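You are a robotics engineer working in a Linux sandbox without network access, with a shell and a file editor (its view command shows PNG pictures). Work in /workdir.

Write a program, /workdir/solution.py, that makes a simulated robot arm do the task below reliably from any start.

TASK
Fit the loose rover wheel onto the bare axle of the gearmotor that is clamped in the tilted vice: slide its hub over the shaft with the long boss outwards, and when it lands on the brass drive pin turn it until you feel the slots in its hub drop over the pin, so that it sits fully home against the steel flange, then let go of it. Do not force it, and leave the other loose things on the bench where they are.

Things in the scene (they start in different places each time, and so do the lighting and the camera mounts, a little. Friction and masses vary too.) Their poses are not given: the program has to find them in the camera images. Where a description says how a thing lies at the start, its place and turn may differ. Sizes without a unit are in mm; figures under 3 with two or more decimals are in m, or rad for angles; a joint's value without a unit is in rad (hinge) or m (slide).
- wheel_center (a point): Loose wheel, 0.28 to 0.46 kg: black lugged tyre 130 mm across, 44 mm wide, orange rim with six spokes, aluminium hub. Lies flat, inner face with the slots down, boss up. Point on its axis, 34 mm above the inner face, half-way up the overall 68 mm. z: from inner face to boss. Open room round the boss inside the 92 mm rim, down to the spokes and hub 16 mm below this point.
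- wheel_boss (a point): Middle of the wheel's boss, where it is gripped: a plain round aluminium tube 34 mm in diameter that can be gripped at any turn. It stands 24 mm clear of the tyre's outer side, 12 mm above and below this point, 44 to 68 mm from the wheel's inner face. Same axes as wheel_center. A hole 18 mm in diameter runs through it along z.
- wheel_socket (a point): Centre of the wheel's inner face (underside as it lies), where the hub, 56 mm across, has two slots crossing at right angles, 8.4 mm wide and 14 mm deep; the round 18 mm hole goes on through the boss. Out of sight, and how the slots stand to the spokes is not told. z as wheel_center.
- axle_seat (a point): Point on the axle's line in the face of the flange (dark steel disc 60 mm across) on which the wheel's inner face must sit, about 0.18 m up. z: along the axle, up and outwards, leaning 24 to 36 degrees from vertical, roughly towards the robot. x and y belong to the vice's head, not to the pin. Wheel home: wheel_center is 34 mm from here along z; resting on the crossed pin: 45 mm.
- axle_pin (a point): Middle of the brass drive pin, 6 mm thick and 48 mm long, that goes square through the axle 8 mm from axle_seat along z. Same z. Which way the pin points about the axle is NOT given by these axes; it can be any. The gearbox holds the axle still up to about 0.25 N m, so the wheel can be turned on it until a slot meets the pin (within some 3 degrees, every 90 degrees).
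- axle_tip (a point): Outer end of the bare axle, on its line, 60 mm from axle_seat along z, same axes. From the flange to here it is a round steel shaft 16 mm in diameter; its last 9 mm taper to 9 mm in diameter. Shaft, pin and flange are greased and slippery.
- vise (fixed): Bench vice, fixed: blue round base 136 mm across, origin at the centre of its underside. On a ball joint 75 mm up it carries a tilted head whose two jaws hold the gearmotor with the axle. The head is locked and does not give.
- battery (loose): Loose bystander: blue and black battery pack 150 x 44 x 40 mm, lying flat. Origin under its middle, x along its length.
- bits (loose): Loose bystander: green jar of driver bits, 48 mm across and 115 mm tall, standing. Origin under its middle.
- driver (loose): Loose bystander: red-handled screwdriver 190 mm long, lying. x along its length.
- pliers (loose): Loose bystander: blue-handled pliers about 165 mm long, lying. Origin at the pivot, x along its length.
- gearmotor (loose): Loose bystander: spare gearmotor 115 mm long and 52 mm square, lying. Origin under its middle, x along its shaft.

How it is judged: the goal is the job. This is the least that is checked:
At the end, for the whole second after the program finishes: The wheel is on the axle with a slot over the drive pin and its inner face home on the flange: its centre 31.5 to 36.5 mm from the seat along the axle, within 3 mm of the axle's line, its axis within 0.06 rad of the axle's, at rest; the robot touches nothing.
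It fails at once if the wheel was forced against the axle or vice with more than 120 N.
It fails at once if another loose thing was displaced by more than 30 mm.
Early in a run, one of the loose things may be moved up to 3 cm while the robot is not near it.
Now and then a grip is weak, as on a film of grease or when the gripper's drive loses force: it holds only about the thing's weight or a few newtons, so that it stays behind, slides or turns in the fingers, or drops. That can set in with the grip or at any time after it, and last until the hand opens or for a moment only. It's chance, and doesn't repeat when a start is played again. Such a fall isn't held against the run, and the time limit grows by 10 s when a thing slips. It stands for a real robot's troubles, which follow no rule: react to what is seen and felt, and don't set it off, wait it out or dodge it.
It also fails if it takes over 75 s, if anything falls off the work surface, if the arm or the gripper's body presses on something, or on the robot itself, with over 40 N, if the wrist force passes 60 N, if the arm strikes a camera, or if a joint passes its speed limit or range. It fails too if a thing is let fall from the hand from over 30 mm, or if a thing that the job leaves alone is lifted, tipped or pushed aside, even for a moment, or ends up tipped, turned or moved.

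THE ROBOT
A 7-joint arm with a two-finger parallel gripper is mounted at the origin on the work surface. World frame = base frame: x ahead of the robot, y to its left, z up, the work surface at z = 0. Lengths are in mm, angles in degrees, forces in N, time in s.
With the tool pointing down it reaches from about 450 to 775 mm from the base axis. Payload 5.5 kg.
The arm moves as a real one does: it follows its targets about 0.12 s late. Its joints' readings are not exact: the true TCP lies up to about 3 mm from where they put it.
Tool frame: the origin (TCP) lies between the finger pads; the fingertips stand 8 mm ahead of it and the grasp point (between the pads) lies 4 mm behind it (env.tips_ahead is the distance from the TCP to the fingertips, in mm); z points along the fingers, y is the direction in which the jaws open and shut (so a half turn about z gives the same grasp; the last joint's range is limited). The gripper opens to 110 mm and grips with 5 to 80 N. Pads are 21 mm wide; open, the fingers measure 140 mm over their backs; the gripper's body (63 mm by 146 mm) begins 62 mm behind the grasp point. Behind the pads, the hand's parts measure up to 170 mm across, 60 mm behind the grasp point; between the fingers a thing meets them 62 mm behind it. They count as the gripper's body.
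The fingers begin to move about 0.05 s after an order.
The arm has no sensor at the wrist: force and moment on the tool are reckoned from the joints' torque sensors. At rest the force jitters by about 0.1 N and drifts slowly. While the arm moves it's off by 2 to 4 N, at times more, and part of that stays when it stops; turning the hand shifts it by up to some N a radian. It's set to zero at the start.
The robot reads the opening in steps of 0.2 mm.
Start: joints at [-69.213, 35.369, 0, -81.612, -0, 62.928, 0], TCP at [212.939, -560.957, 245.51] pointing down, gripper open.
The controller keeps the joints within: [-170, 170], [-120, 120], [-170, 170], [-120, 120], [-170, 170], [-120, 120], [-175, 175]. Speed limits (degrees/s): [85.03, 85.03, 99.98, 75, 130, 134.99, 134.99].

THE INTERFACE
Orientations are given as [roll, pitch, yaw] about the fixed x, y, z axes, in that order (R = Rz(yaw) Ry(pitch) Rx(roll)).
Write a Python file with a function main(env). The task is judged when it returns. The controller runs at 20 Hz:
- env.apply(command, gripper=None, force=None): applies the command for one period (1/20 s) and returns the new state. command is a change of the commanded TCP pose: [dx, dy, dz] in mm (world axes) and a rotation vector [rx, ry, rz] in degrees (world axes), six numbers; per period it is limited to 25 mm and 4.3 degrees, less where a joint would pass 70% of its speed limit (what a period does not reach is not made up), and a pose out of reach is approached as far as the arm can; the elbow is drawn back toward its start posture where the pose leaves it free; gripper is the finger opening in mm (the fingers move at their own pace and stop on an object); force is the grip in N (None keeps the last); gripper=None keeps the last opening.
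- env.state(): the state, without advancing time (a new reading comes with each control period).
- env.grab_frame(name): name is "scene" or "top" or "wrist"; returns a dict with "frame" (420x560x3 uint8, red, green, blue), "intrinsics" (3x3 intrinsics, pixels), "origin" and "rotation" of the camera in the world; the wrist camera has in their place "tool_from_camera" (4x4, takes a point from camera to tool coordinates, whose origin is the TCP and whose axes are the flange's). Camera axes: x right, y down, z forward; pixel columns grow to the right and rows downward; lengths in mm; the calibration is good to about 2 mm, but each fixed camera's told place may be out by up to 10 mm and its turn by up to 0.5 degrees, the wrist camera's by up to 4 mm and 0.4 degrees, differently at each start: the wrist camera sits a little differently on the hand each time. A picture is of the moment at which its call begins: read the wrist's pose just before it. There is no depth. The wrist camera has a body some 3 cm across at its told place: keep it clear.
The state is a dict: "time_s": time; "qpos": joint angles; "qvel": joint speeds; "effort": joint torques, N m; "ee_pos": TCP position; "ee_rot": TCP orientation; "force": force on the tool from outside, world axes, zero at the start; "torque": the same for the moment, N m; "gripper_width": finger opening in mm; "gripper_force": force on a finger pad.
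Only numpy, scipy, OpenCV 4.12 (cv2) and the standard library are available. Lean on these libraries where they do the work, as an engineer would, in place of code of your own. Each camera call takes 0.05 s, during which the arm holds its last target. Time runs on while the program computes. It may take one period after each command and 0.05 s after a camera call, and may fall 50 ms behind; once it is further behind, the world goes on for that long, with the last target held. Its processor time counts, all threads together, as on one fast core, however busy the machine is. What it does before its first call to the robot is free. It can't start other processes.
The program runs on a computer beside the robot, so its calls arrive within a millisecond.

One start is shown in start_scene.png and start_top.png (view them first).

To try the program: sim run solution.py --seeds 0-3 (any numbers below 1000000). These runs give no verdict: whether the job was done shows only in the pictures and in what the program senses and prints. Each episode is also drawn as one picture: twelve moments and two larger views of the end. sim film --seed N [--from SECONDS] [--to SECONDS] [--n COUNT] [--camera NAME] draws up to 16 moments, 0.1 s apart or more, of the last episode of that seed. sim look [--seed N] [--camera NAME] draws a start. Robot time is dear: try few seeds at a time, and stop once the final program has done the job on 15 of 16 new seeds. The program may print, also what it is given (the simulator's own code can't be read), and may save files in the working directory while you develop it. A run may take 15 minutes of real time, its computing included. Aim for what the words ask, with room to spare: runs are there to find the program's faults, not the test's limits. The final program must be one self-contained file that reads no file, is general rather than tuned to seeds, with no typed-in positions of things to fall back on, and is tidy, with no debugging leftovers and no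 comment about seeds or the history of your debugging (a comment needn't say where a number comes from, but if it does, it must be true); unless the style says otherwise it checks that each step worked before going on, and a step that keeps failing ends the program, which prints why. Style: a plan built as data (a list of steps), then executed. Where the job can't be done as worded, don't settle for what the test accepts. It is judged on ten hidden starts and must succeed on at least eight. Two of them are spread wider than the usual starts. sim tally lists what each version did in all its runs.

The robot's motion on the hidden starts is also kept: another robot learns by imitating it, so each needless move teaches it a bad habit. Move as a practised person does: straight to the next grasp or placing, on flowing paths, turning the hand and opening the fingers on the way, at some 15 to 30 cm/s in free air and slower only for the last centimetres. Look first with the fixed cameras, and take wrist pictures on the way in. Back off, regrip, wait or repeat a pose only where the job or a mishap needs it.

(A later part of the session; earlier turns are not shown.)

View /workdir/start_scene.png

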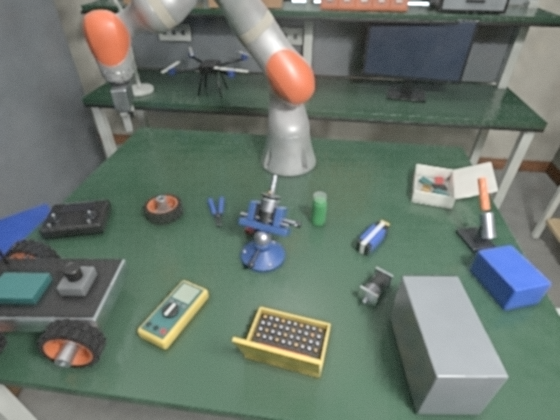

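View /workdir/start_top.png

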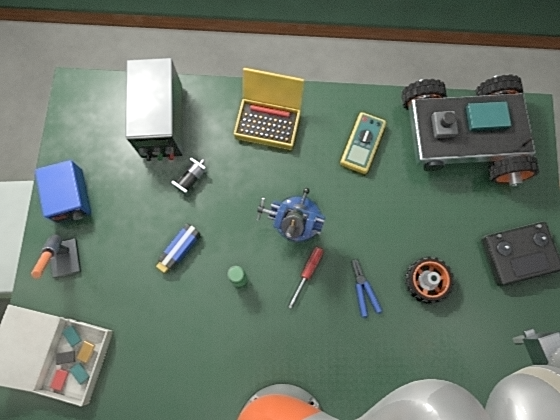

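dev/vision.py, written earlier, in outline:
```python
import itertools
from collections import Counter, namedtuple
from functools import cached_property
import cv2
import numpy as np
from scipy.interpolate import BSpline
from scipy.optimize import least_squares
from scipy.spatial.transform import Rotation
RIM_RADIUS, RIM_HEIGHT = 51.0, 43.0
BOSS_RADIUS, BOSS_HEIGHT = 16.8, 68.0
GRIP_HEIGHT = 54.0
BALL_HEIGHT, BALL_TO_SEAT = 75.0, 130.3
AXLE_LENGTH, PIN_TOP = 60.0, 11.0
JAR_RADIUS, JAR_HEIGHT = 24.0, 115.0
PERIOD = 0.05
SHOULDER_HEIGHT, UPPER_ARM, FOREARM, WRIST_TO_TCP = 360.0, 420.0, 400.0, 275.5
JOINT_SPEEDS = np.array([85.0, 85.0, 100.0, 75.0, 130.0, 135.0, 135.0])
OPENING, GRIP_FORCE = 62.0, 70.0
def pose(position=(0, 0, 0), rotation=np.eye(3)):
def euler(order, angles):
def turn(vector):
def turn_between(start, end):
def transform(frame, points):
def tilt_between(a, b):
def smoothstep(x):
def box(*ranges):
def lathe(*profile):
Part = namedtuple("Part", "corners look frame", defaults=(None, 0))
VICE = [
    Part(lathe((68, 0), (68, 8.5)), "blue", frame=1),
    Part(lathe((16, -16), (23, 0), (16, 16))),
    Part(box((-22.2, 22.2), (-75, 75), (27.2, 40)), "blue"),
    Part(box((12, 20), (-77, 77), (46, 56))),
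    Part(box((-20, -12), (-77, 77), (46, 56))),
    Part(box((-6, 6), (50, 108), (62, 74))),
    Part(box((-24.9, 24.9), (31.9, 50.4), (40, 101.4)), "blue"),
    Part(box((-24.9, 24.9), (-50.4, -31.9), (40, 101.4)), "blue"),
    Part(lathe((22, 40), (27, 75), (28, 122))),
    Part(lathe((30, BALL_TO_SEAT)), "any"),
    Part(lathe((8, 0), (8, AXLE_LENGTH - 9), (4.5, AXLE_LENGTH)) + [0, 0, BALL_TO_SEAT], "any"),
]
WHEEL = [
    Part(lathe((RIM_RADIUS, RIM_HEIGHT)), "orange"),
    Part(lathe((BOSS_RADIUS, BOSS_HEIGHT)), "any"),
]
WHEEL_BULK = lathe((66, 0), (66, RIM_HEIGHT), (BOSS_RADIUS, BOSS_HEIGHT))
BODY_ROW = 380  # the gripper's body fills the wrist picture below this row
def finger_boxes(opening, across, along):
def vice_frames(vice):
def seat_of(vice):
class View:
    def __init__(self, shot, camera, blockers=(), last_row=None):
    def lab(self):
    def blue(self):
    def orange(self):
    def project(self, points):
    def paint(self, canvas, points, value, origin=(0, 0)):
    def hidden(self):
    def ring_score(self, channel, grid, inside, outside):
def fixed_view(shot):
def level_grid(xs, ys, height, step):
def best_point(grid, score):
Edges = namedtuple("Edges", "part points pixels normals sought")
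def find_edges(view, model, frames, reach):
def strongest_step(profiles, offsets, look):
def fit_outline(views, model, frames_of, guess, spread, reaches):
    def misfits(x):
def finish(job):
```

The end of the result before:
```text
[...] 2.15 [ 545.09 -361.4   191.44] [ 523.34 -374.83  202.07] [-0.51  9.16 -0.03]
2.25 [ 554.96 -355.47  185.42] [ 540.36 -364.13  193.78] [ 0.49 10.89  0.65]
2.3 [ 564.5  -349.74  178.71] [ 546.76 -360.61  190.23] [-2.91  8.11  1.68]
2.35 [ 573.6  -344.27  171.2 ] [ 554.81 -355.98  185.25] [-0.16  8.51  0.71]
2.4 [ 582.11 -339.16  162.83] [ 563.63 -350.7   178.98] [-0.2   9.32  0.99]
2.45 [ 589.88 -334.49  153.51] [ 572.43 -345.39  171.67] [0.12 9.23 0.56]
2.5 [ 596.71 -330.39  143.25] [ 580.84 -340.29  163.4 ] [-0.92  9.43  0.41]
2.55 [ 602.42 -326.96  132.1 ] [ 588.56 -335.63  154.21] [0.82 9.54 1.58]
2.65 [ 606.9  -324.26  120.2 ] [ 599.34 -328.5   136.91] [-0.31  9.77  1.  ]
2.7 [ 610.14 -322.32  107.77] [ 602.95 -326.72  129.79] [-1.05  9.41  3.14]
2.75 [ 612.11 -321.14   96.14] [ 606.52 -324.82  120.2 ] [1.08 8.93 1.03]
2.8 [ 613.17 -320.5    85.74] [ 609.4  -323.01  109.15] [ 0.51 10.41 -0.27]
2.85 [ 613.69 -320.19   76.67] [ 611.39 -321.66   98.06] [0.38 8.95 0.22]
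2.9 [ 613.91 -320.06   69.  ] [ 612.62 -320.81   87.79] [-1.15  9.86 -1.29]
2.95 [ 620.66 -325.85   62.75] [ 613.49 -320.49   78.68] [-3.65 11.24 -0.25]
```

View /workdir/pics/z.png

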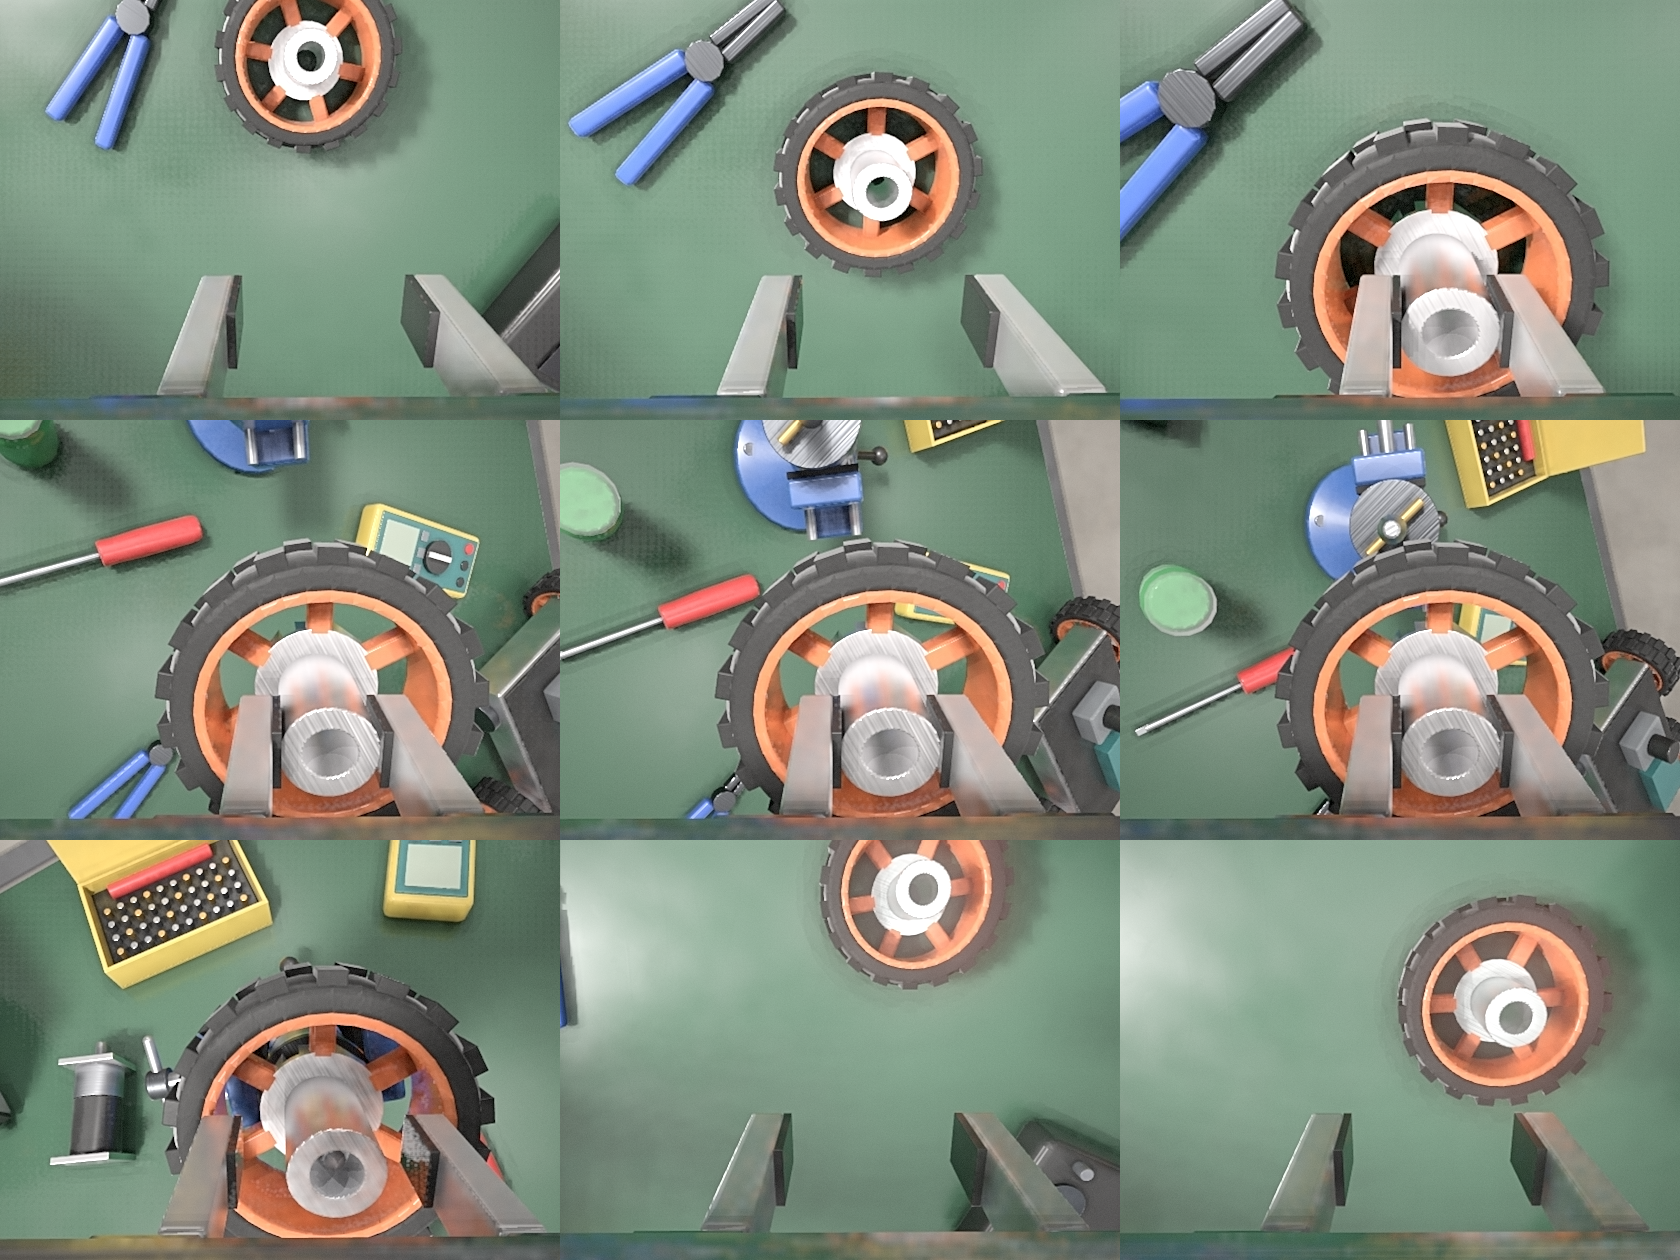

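```bash
cd /workdir/dev; cat > lag.py <<'E'
import pickle,numpy as np,glob
np.set_printoptions(suppress=True,precision=3,linewidth=200,threshold=100000)
d=pickle.load(open('/workdir/data/r_661_73.pkl','rb'))
X=[];Y=[]
for f in glob.glob('../data/v_*'):
    L=pickle.load(open(f,'rb'))['log'];c=np.array([l[0] for l in L]);m=np.array([l[2]['ee_pos'] for l in L]);dc=np.diff(c,axis=0)
    for k in range(10,90):
        X.append(dc[k-8:k][::-1].T);Y.append(c[k]-m[k])
X=np.vstack(X);Y=np.hstack(Y);w=np.linalg.lstsq(X[:,:5],Y,rcond=None)[0];print(w,np.std(X[:,:5]@w-Y))
L=d['log'];t=np.array([l[1]['time_s'] for l in L]);c=np.array([l[0][:3,3] for l in L]);m=np.array([l[1]['ee_pos'] for l in L])
dc=np.diff(c,axis=0);X=[];Y=[]
for k in range(6,135):
    if t[k]-t[k-4]<.21: print(round(t[k],2),m[k]-c[k]+w@dc[k-5:k][::-1],np.round(L[k][1]['qvel']/[85,85,100,75,130,135,135],2),round(np.linalg.norm(dc[k-1])*20))
import vision as V
for f in sorted(glob.glob('../data/start*')):
    top=V.fixed_view(pickle.load(open(f,'rb'))['top']);grid=V.level_grid((250,900),(-650,650),115,3.)
    g=np.maximum(-top.lab[...,1],20);s=top.ring_score(g,grid,(0,20),(36,50));p,b=V.best_point(grid,s);s[np.linalg.norm(grid-p,axis=2)<60]=0;print(p,b,V.best_point(grid[20:-20,20:-20],s[20:-20,20:-20]),np.median(top.lab[...,1]))
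E
python3 lag.py
```

```text
[0.892 0.811 0.233 0.063 0.131] 0.06185292662662834
0.55 [ 0.028 -0.057 -0.032] [ 0.14 -0.1   0.11 -0.21 -0.05 -0.05 -0.12] 252
0.6 [ 0.197  0.026 -0.041] [ 0.13 -0.11  0.14 -0.22 -0.07 -0.05 -0.2 ] 216
0.65 [ 0.116 -0.13  -0.021] [ 0.11 -0.1   0.16 -0.2  -0.07 -0.05 -0.26] 191
0.7 [ 0.196 -0.065 -0.015] [ 0.09 -0.08  0.16 -0.18 -0.07 -0.04 -0.3 ] 174
0.75 [ 0.261  0.032 -0.012] [ 0.07 -0.07  0.16 -0.15 -0.07 -0.04 -0.32] 162
0.8 [ 0.167 -0.041 -0.006] [ 0.06 -0.06  0.16 -0.14 -0.07 -0.03 -0.34] 153
0.85 [ 0.102 -0.067 -0.007] [ 0.05 -0.05  0.15 -0.12 -0.07 -0.03 -0.35] 146
0.9 [ 0.077 -0.061 -0.016] [ 0.05 -0.04  0.15 -0.11 -0.07 -0.03 -0.36] 141
0.95 [ 0.064 -0.057 -0.016] [ 0.04 -0.03  0.15 -0.1  -0.07 -0.03 -0.36] 136
1.0 [ 0.061 -0.05  -0.012] [ 0.04 -0.03  0.14 -0.09 -0.07 -0.03 -0.37] 132
1.05 [ 0.05  -0.049 -0.019] [ 0.04 -0.02  0.14 -0.09 -0.06 -0.02 -0.37] 129
1.1 [ 0.042 -0.049 -0.014] [ 0.03 -0.02  0.14 -0.08 -0.06 -0.02 -0.37] 127
1.15 [ 0.04  -0.038 -0.02 ] [ 0.03 -0.01  0.14 -0.08 -0.06 -0.02 -0.38] 125
1.2 [ 0.041 -0.035 -0.024] [ 0.03 -0.01  0.13 -0.07 -0.06 -0.02 -0.38] 123
1.25 [ 0.035 -0.039 -0.02 ] [ 0.03 -0.01  0.13 -0.07 -0.06 -0.02 -0.38] 122
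1.3 [ 0.031 -0.04  -0.017] [ 0.04 -0.    0.13 -0.06 -0.06 -0.02 -0.38] 121
1.35 [ 0.029 -0.041 -0.017] [ 0.04 -0.    0.12 -0.06 -0.06 -0.02 -0.38] 121
1.4 [ 0.028 -0.037 -0.018] [ 0.04  0.    0.12 -0.06 -0.06 -0.02 -0.38] 120
1.45 [ 0.031 -0.039 -0.017] [ 0.04  0.01  0.12 -0.05 -0.06 -0.02 -0.38] 120
1.5 [ 0.036 -0.055 -0.002] [ 0.04  0.01  0.12 -0.05 -0.06 -0.02 -0.38] 121
1.55 [ 0.047 -0.068  0.004] [ 0.04  0.01  0.12 -0.05 -0.06 -0.02 -0.38] 121
1.6 [ 0.03  -0.049 -0.007] [ 0.05  0.02  0.11 -0.05 -0.06 -0.02 -0.38] 122
1.65 [ 0.023 -0.038 -0.025] [ 0.05  0.02  0.11 -0.04 -0.06 -0.02 -0.38] 123
1.7 [ 0.024 -0.052 -0.015] [ 0.05  0.02  0.11 -0.04 -0.06 -0.02 -0.38] 125
1.75 [ 0.016 -0.056 -0.017] [ 0.06  0.03  0.11 -0.04 -0.06 -0.02 -0.38] 127
1.8 [ 0.025 -0.056 -0.005] [ 0.06  0.03  0.1  -0.04 -0.06 -0.02 -0.38] 129
1.85 [ 0.025 -0.055 -0.019] [ 0.07  0.03  0.1  -0.04 -0.06 -0.02 -0.38] 132
1.9 [ 0.022 -0.061 -0.013] [ 0.07  0.04  0.1  -0.03 -0.06 -0.03 -0.38] 136
1.95 [ 0.022 -0.067 -0.016] [ 0.08  0.04  0.1  -0.03 -0.06 -0.03 -0.37] 140
2.0 [ 0.022 -0.081 -0.015] [ 0.08  0.05  0.1  -0.03 -0.06 -0.03 -0.37] 146
2.05 [ 0.022 -0.086 -0.01 ] [ 0.09  0.06  0.09 -0.03 -0.06 -0.03 -0.37] 153
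2.1 [ 0.03  -0.097 -0.007] [ 0.1   0.06  0.09 -0.03 -0.06 -0.03 -0.36] 161
2.15 [ 0.023 -0.119 -0.001] [ 0.11  0.07  0.09 -0.02 -0.07 -0.04 -0.35] 173
2.2 [ 0.03  -0.143  0.005] [ 0.12  0.08  0.08 -0.02 -0.07 -0.04 -0.35] 189
2.5 [ 0.265 -0.238  0.01 ] [ 0.26  0.19 -0.01 -0.01 -0.07 -0.11 -0.12] 260
2.55 [ 0.281 -0.221  0.004] [ 0.29  0.2  -0.06 -0.01 -0.05 -0.13 -0.02] 260
2.6 [ 0.344 -0.184  0.031] [ 0.3   0.22 -0.1  -0.01 -0.03 -0.15  0.05] 255
2.65 [ 0.286 -0.197  0.045] [ 0.28  0.23 -0.12 -0.01 -0.03 -0.16  0.08] 255
2.95 [ 0.26  -0.006 -0.204] [ 0.14  0.24 -0.13 -0.   -0.01 -0.17  0.03] 184
3.0 [ 0.144  0.024 -0.148] [ 0.12  0.22 -0.13  0.   -0.   -0.15  0.01] 156
3.05 [ 0.065  0.068 -0.107] [ 0.1   0.19 -0.12  0.01  0.01 -0.13  0.  ] 127
3.1 [-0.021  0.067 -0.075] [ 0.09  0.16 -0.1   0.01  0.01 -0.11 -0.01] 98
3.15 [-0.062  0.083 -0.067] [ 0.08  0.13 -0.09  0.01  0.02 -0.09 -0.01] 67
3.2 [-0.063  0.091 -0.071] [ 0.06  0.09 -0.08  0.01  0.03 -0.07 -0.02] 19
3.25 [-0.146  0.116  0.06 ] [ 0.05  0.05 -0.07  0.    0.04 -0.04 -0.03] 0
3.3 [-0.138  0.126  0.024] [ 0.05  0.02 -0.06  0.    0.04 -0.02 -0.03] 0
3.35 [-0.104  0.085 -0.087] [ 0.04  0.   -0.05  0.    0.04 -0.01 -0.03] 0
3.4 [-0.043  0.067  0.152] [ 0.04 -0.01 -0.05  0.    0.04 -0.01 -0.03] 0
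3.45 [-0.021  0.071  0.273] [ 0.04 -0.01 -0.05  0.    0.04 -0.01 -0.03] 0
3.5 [-0.021  0.065  0.104] [ 0.04 -0.01 -0.05 -0.    0.04 -0.01 -0.03] 39
3.55 [-0.097  0.077  0.032] [ 0.03 -0.04 -0.04 -0.01  0.05  0.01 -0.03] 78
3.6 [-0.208  0.115 -0.098] [ 0.03 -0.08 -0.03 -0.01  0.05  0.04 -0.04] 117
3.65 [-0.252  0.136 -0.248] [ 0.02 -0.12 -0.02 -0.01  0.06  0.06 -0.04] 156
3.7 [-0.258  0.117 -0.208] [ 0.01 -0.17 -0.01 -0.01  0.06  0.09 -0.04] 195
4.0 [-0.072 -0.131  0.057] [ 0.03 -0.31  0.01 -0.01  0.08  0.18 -0.03] 260
4.05 [ 0.008 -0.167  0.05 ] [ 0.03 -0.31  0.02 -0.01  0.08  0.18 -0.02] 258
4.1 [ 0.087 -0.184 -0.016] [ 0.03 -0.32  0.02 -0.02  0.09  0.16 -0.03] 258
4.15 [ 0.125 -0.166 -0.033] [ 0.03 -0.33  0.03 -0.05  0.09  0.14 -0.02] 259
4.2 [ 0.128 -0.167 -0.03 ] [ 0.04 -0.34  0.03 -0.09  0.1   0.11 -0.01] 259
4.25 [ 0.17  -0.188 -0.004] [ 0.05 -0.35  0.03 -0.13  0.1   0.07  0.01] 259
4.3 [ 0.187 -0.192  0.02 ] [ 0.07 -0.37  0.03 -0.16  0.09  0.04  0.03] 260
4.35 [ 0.202 -0.173  0.04 ] [ 0.09 -0.38  0.03 -0.2   0.09  0.01  0.05] 260
4.4 [ 0.247 -0.167  0.063] [ 0.11 -0.39  0.02 -0.24  0.09 -0.02  0.07] 260
4.45 [ 0.246 -0.122  0.077] [ 0.13 -0.39  0.02 -0.27  0.09 -0.05  0.09] 260
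4.5 [ 0.268 -0.092  0.083] [ 0.15 -0.39  0.02 -0.3   0.08 -0.08  0.11] 260
4.55 [ 0.285 -0.061  0.086] [ 0.17 -0.39  0.02 -0.32  0.07 -0.11  0.13] 260
4.6 [ 0.298 -0.034  0.076] [ 0.19 -0.39  0.02 -0.34  0.06 -0.13  0.15] 260
4.65 [ 0.309 -0.004  0.067] [ 0.21 -0.38  0.02 -0.35  0.05 -0.16  0.17] 260
4.7 [0.311 0.009 0.052] [ 0.23 -0.37  0.02 -0.36  0.04 -0.18  0.19] 260
4.75 [0.317 0.024 0.038] [ 0.26 -0.36  0.01 -0.37  0.02 -0.19  0.22] 260
4.8 [0.306 0.026 0.01 ] [ 0.28 -0.35  0.01 -0.37  0.   -0.21  0.24] 260
4.85 [ 0.287  0.003 -0.024] [ 0.3  -0.34  0.01 -0.37 -0.02 -0.21  0.28] 260
4.9 [ 0.269  0.006 -0.052] [ 0.32 -0.32  0.02 -0.36 -0.06 -0.22  0.31] 260
4.95 [ 0.248 -0.024 -0.08 ] [ 0.36 -0.3   0.01 -0.35 -0.09 -0.22  0.35] 260
5.0 [ 0.21  -0.07  -0.122] [ 0.39 -0.28 -0.   -0.34 -0.13 -0.22  0.39] 260
5.05 [ 0.17  -0.146 -0.15 ] [ 0.42 -0.26 -0.01 -0.32 -0.17 -0.21  0.44] 260
5.1 [ 0.146 -0.188 -0.177] [ 0.45 -0.23 -0.01 -0.3  -0.22 -0.2   0.49] 260
5.15 [ 0.099 -0.231 -0.214] [ 0.47 -0.2  -0.01 -0.27 -0.28 -0.19  0.54] 260
5.2 [ 0.067 -0.231 -0.242] [ 0.47 -0.17  0.   -0.24 -0.33 -0.17  0.59] 260
5.25 [ 0.019 -0.311 -0.263] [ 0.5  -0.14 -0.   -0.21 -0.38 -0.14  0.63] 244
5.55 [0.979 0.093 0.29 ] [ 0.37  0.02  0.05 -0.01 -0.38  0.01  0.56] 210
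5.85 [1.642 0.141 0.57 ] [ 0.4   0.14  0.06  0.13 -0.27  0.12  0.46] 260
5.9 [1.691 0.089 0.598] [ 0.38  0.17  0.06  0.17 -0.23  0.13  0.41] 244
6.2 [1.841 0.392 0.786] [ 0.29  0.23 -0.07  0.2  -0.12  0.07  0.18] 117
6.25 [1.804 0.326 0.733] [ 0.22  0.21 -0.08  0.16 -0.1   0.03  0.14] 80
6.3 [1.741 0.215 0.648] [ 0.14  0.16 -0.07  0.1  -0.08 -0.    0.1 ] 32
6.35 [1.541 0.216 0.734] [ 0.11  0.09 -0.08  0.05 -0.04 -0.01  0.05] 5
6.4 [1.471 0.212 0.766] [ 0.09  0.04 -0.08  0.02 -0.01 -0.02  0.01] 3
6.45 [1.541 0.08  0.547] [ 0.09  0.02 -0.08  0.01  0.01 -0.02 -0.  ] 0
6.5 [1.521 0.034 0.654] [ 0.08  0.   -0.08  0.01  0.02 -0.01 -0.01] 0
6.55 [1.513 0.09  0.734] [ 0.08 -0.   -0.08  0.    0.02 -0.01 -0.01] 0
6.6 [1.56  0.106 0.71 ] [ 0.07 -0.   -0.07  0.    0.02 -0.01 -0.01] 0
6.65 [1.569 0.116 0.717] [ 0.04 -0.   -0.03  0.    0.01 -0.   -0.01] 0
6.7 [1.578 0.126 0.714] [ 0.02 -0.   -0.02  0.    0.   -0.   -0.  ] 0
6.75 [1.526 0.15  0.831] [ 0.01  0.01 -0.01  0.   -0.   -0.01  0.  ] 32
6.8 [1.714 0.166 0.625] [ 0.01  0.02 -0.02  0.   -0.01 -0.02  0.01] 30
6.85 [1.619 0.15  0.729] [ 0.04  0.03 -0.06  0.   -0.01 -0.03  0.01] 30
6.9 [1.572 0.129 0.795] [ 0.06  0.04 -0.08  0.   -0.   -0.03  0.  ] 30
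6.95 [1.652 0.112 0.671] [ 0.07  0.04 -0.08  0.   -0.   -0.03  0.  ] 30
7.0 [1.611 0.105 0.699] [ 0.07  0.04 -0.09  0.01 -0.   -0.03  0.  ] 30
7.05 [1.601 0.102 0.702] [ 0.07  0.04 -0.09  0.01 -0.   -0.03  0.  ] 30
7.1 [1.598 0.119 0.708] [ 0.06  0.04 -0.08  0.01 -0.01 -0.03  0.01] 30
7.15 [1.592 0.131 0.709] [ 0.04  0.04 -0.06  0.01 -0.01 -0.03  0.01] 30
7.2 [1.591 0.132 0.709] [ 0.05  0.04 -0.07  0.01 -0.01 -0.03  0.01] 30
7.25 [1.593 0.129 0.708] [ 0.05  0.04 -0.07  0.01 -0.01 -0.03  0.01] 30
[ 268. -632.  115.] 12.045455 (array([403., 178., 115.]), np.float32(6.338204)) -8.78125
[ 268. -632.  115.] 12.045455 (array([451., 118., 115.]), np.float32(6.301269)) -10.09375
[ 268. -632.  115.] 12.045455 (array([445., 157., 115.]), np.float32(9.154113)) -10.1875
[ 268. -632.  115.] 12.045455 (array([433., 151., 115.]), np.float32(2.9526587)) -7.3125
[ 268. -632.  115.] 12.045455 (array([421., 130., 115.]), np.float32(7.5598483)) -9.4375
[ 268. -632.  115.] 12.045455 (array([394., 106., 115.]), np.float32(7.0524387)) -11.046875
[ 268. -632.  115.] 12.045455 (array([412.,  91., 115.]), np.float32(5.2374716)) -9.234375
[ 268. -632.  115.] 12.045455 (array([466., 121., 115.]), np.float32(8.851936)) -11.078125
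```

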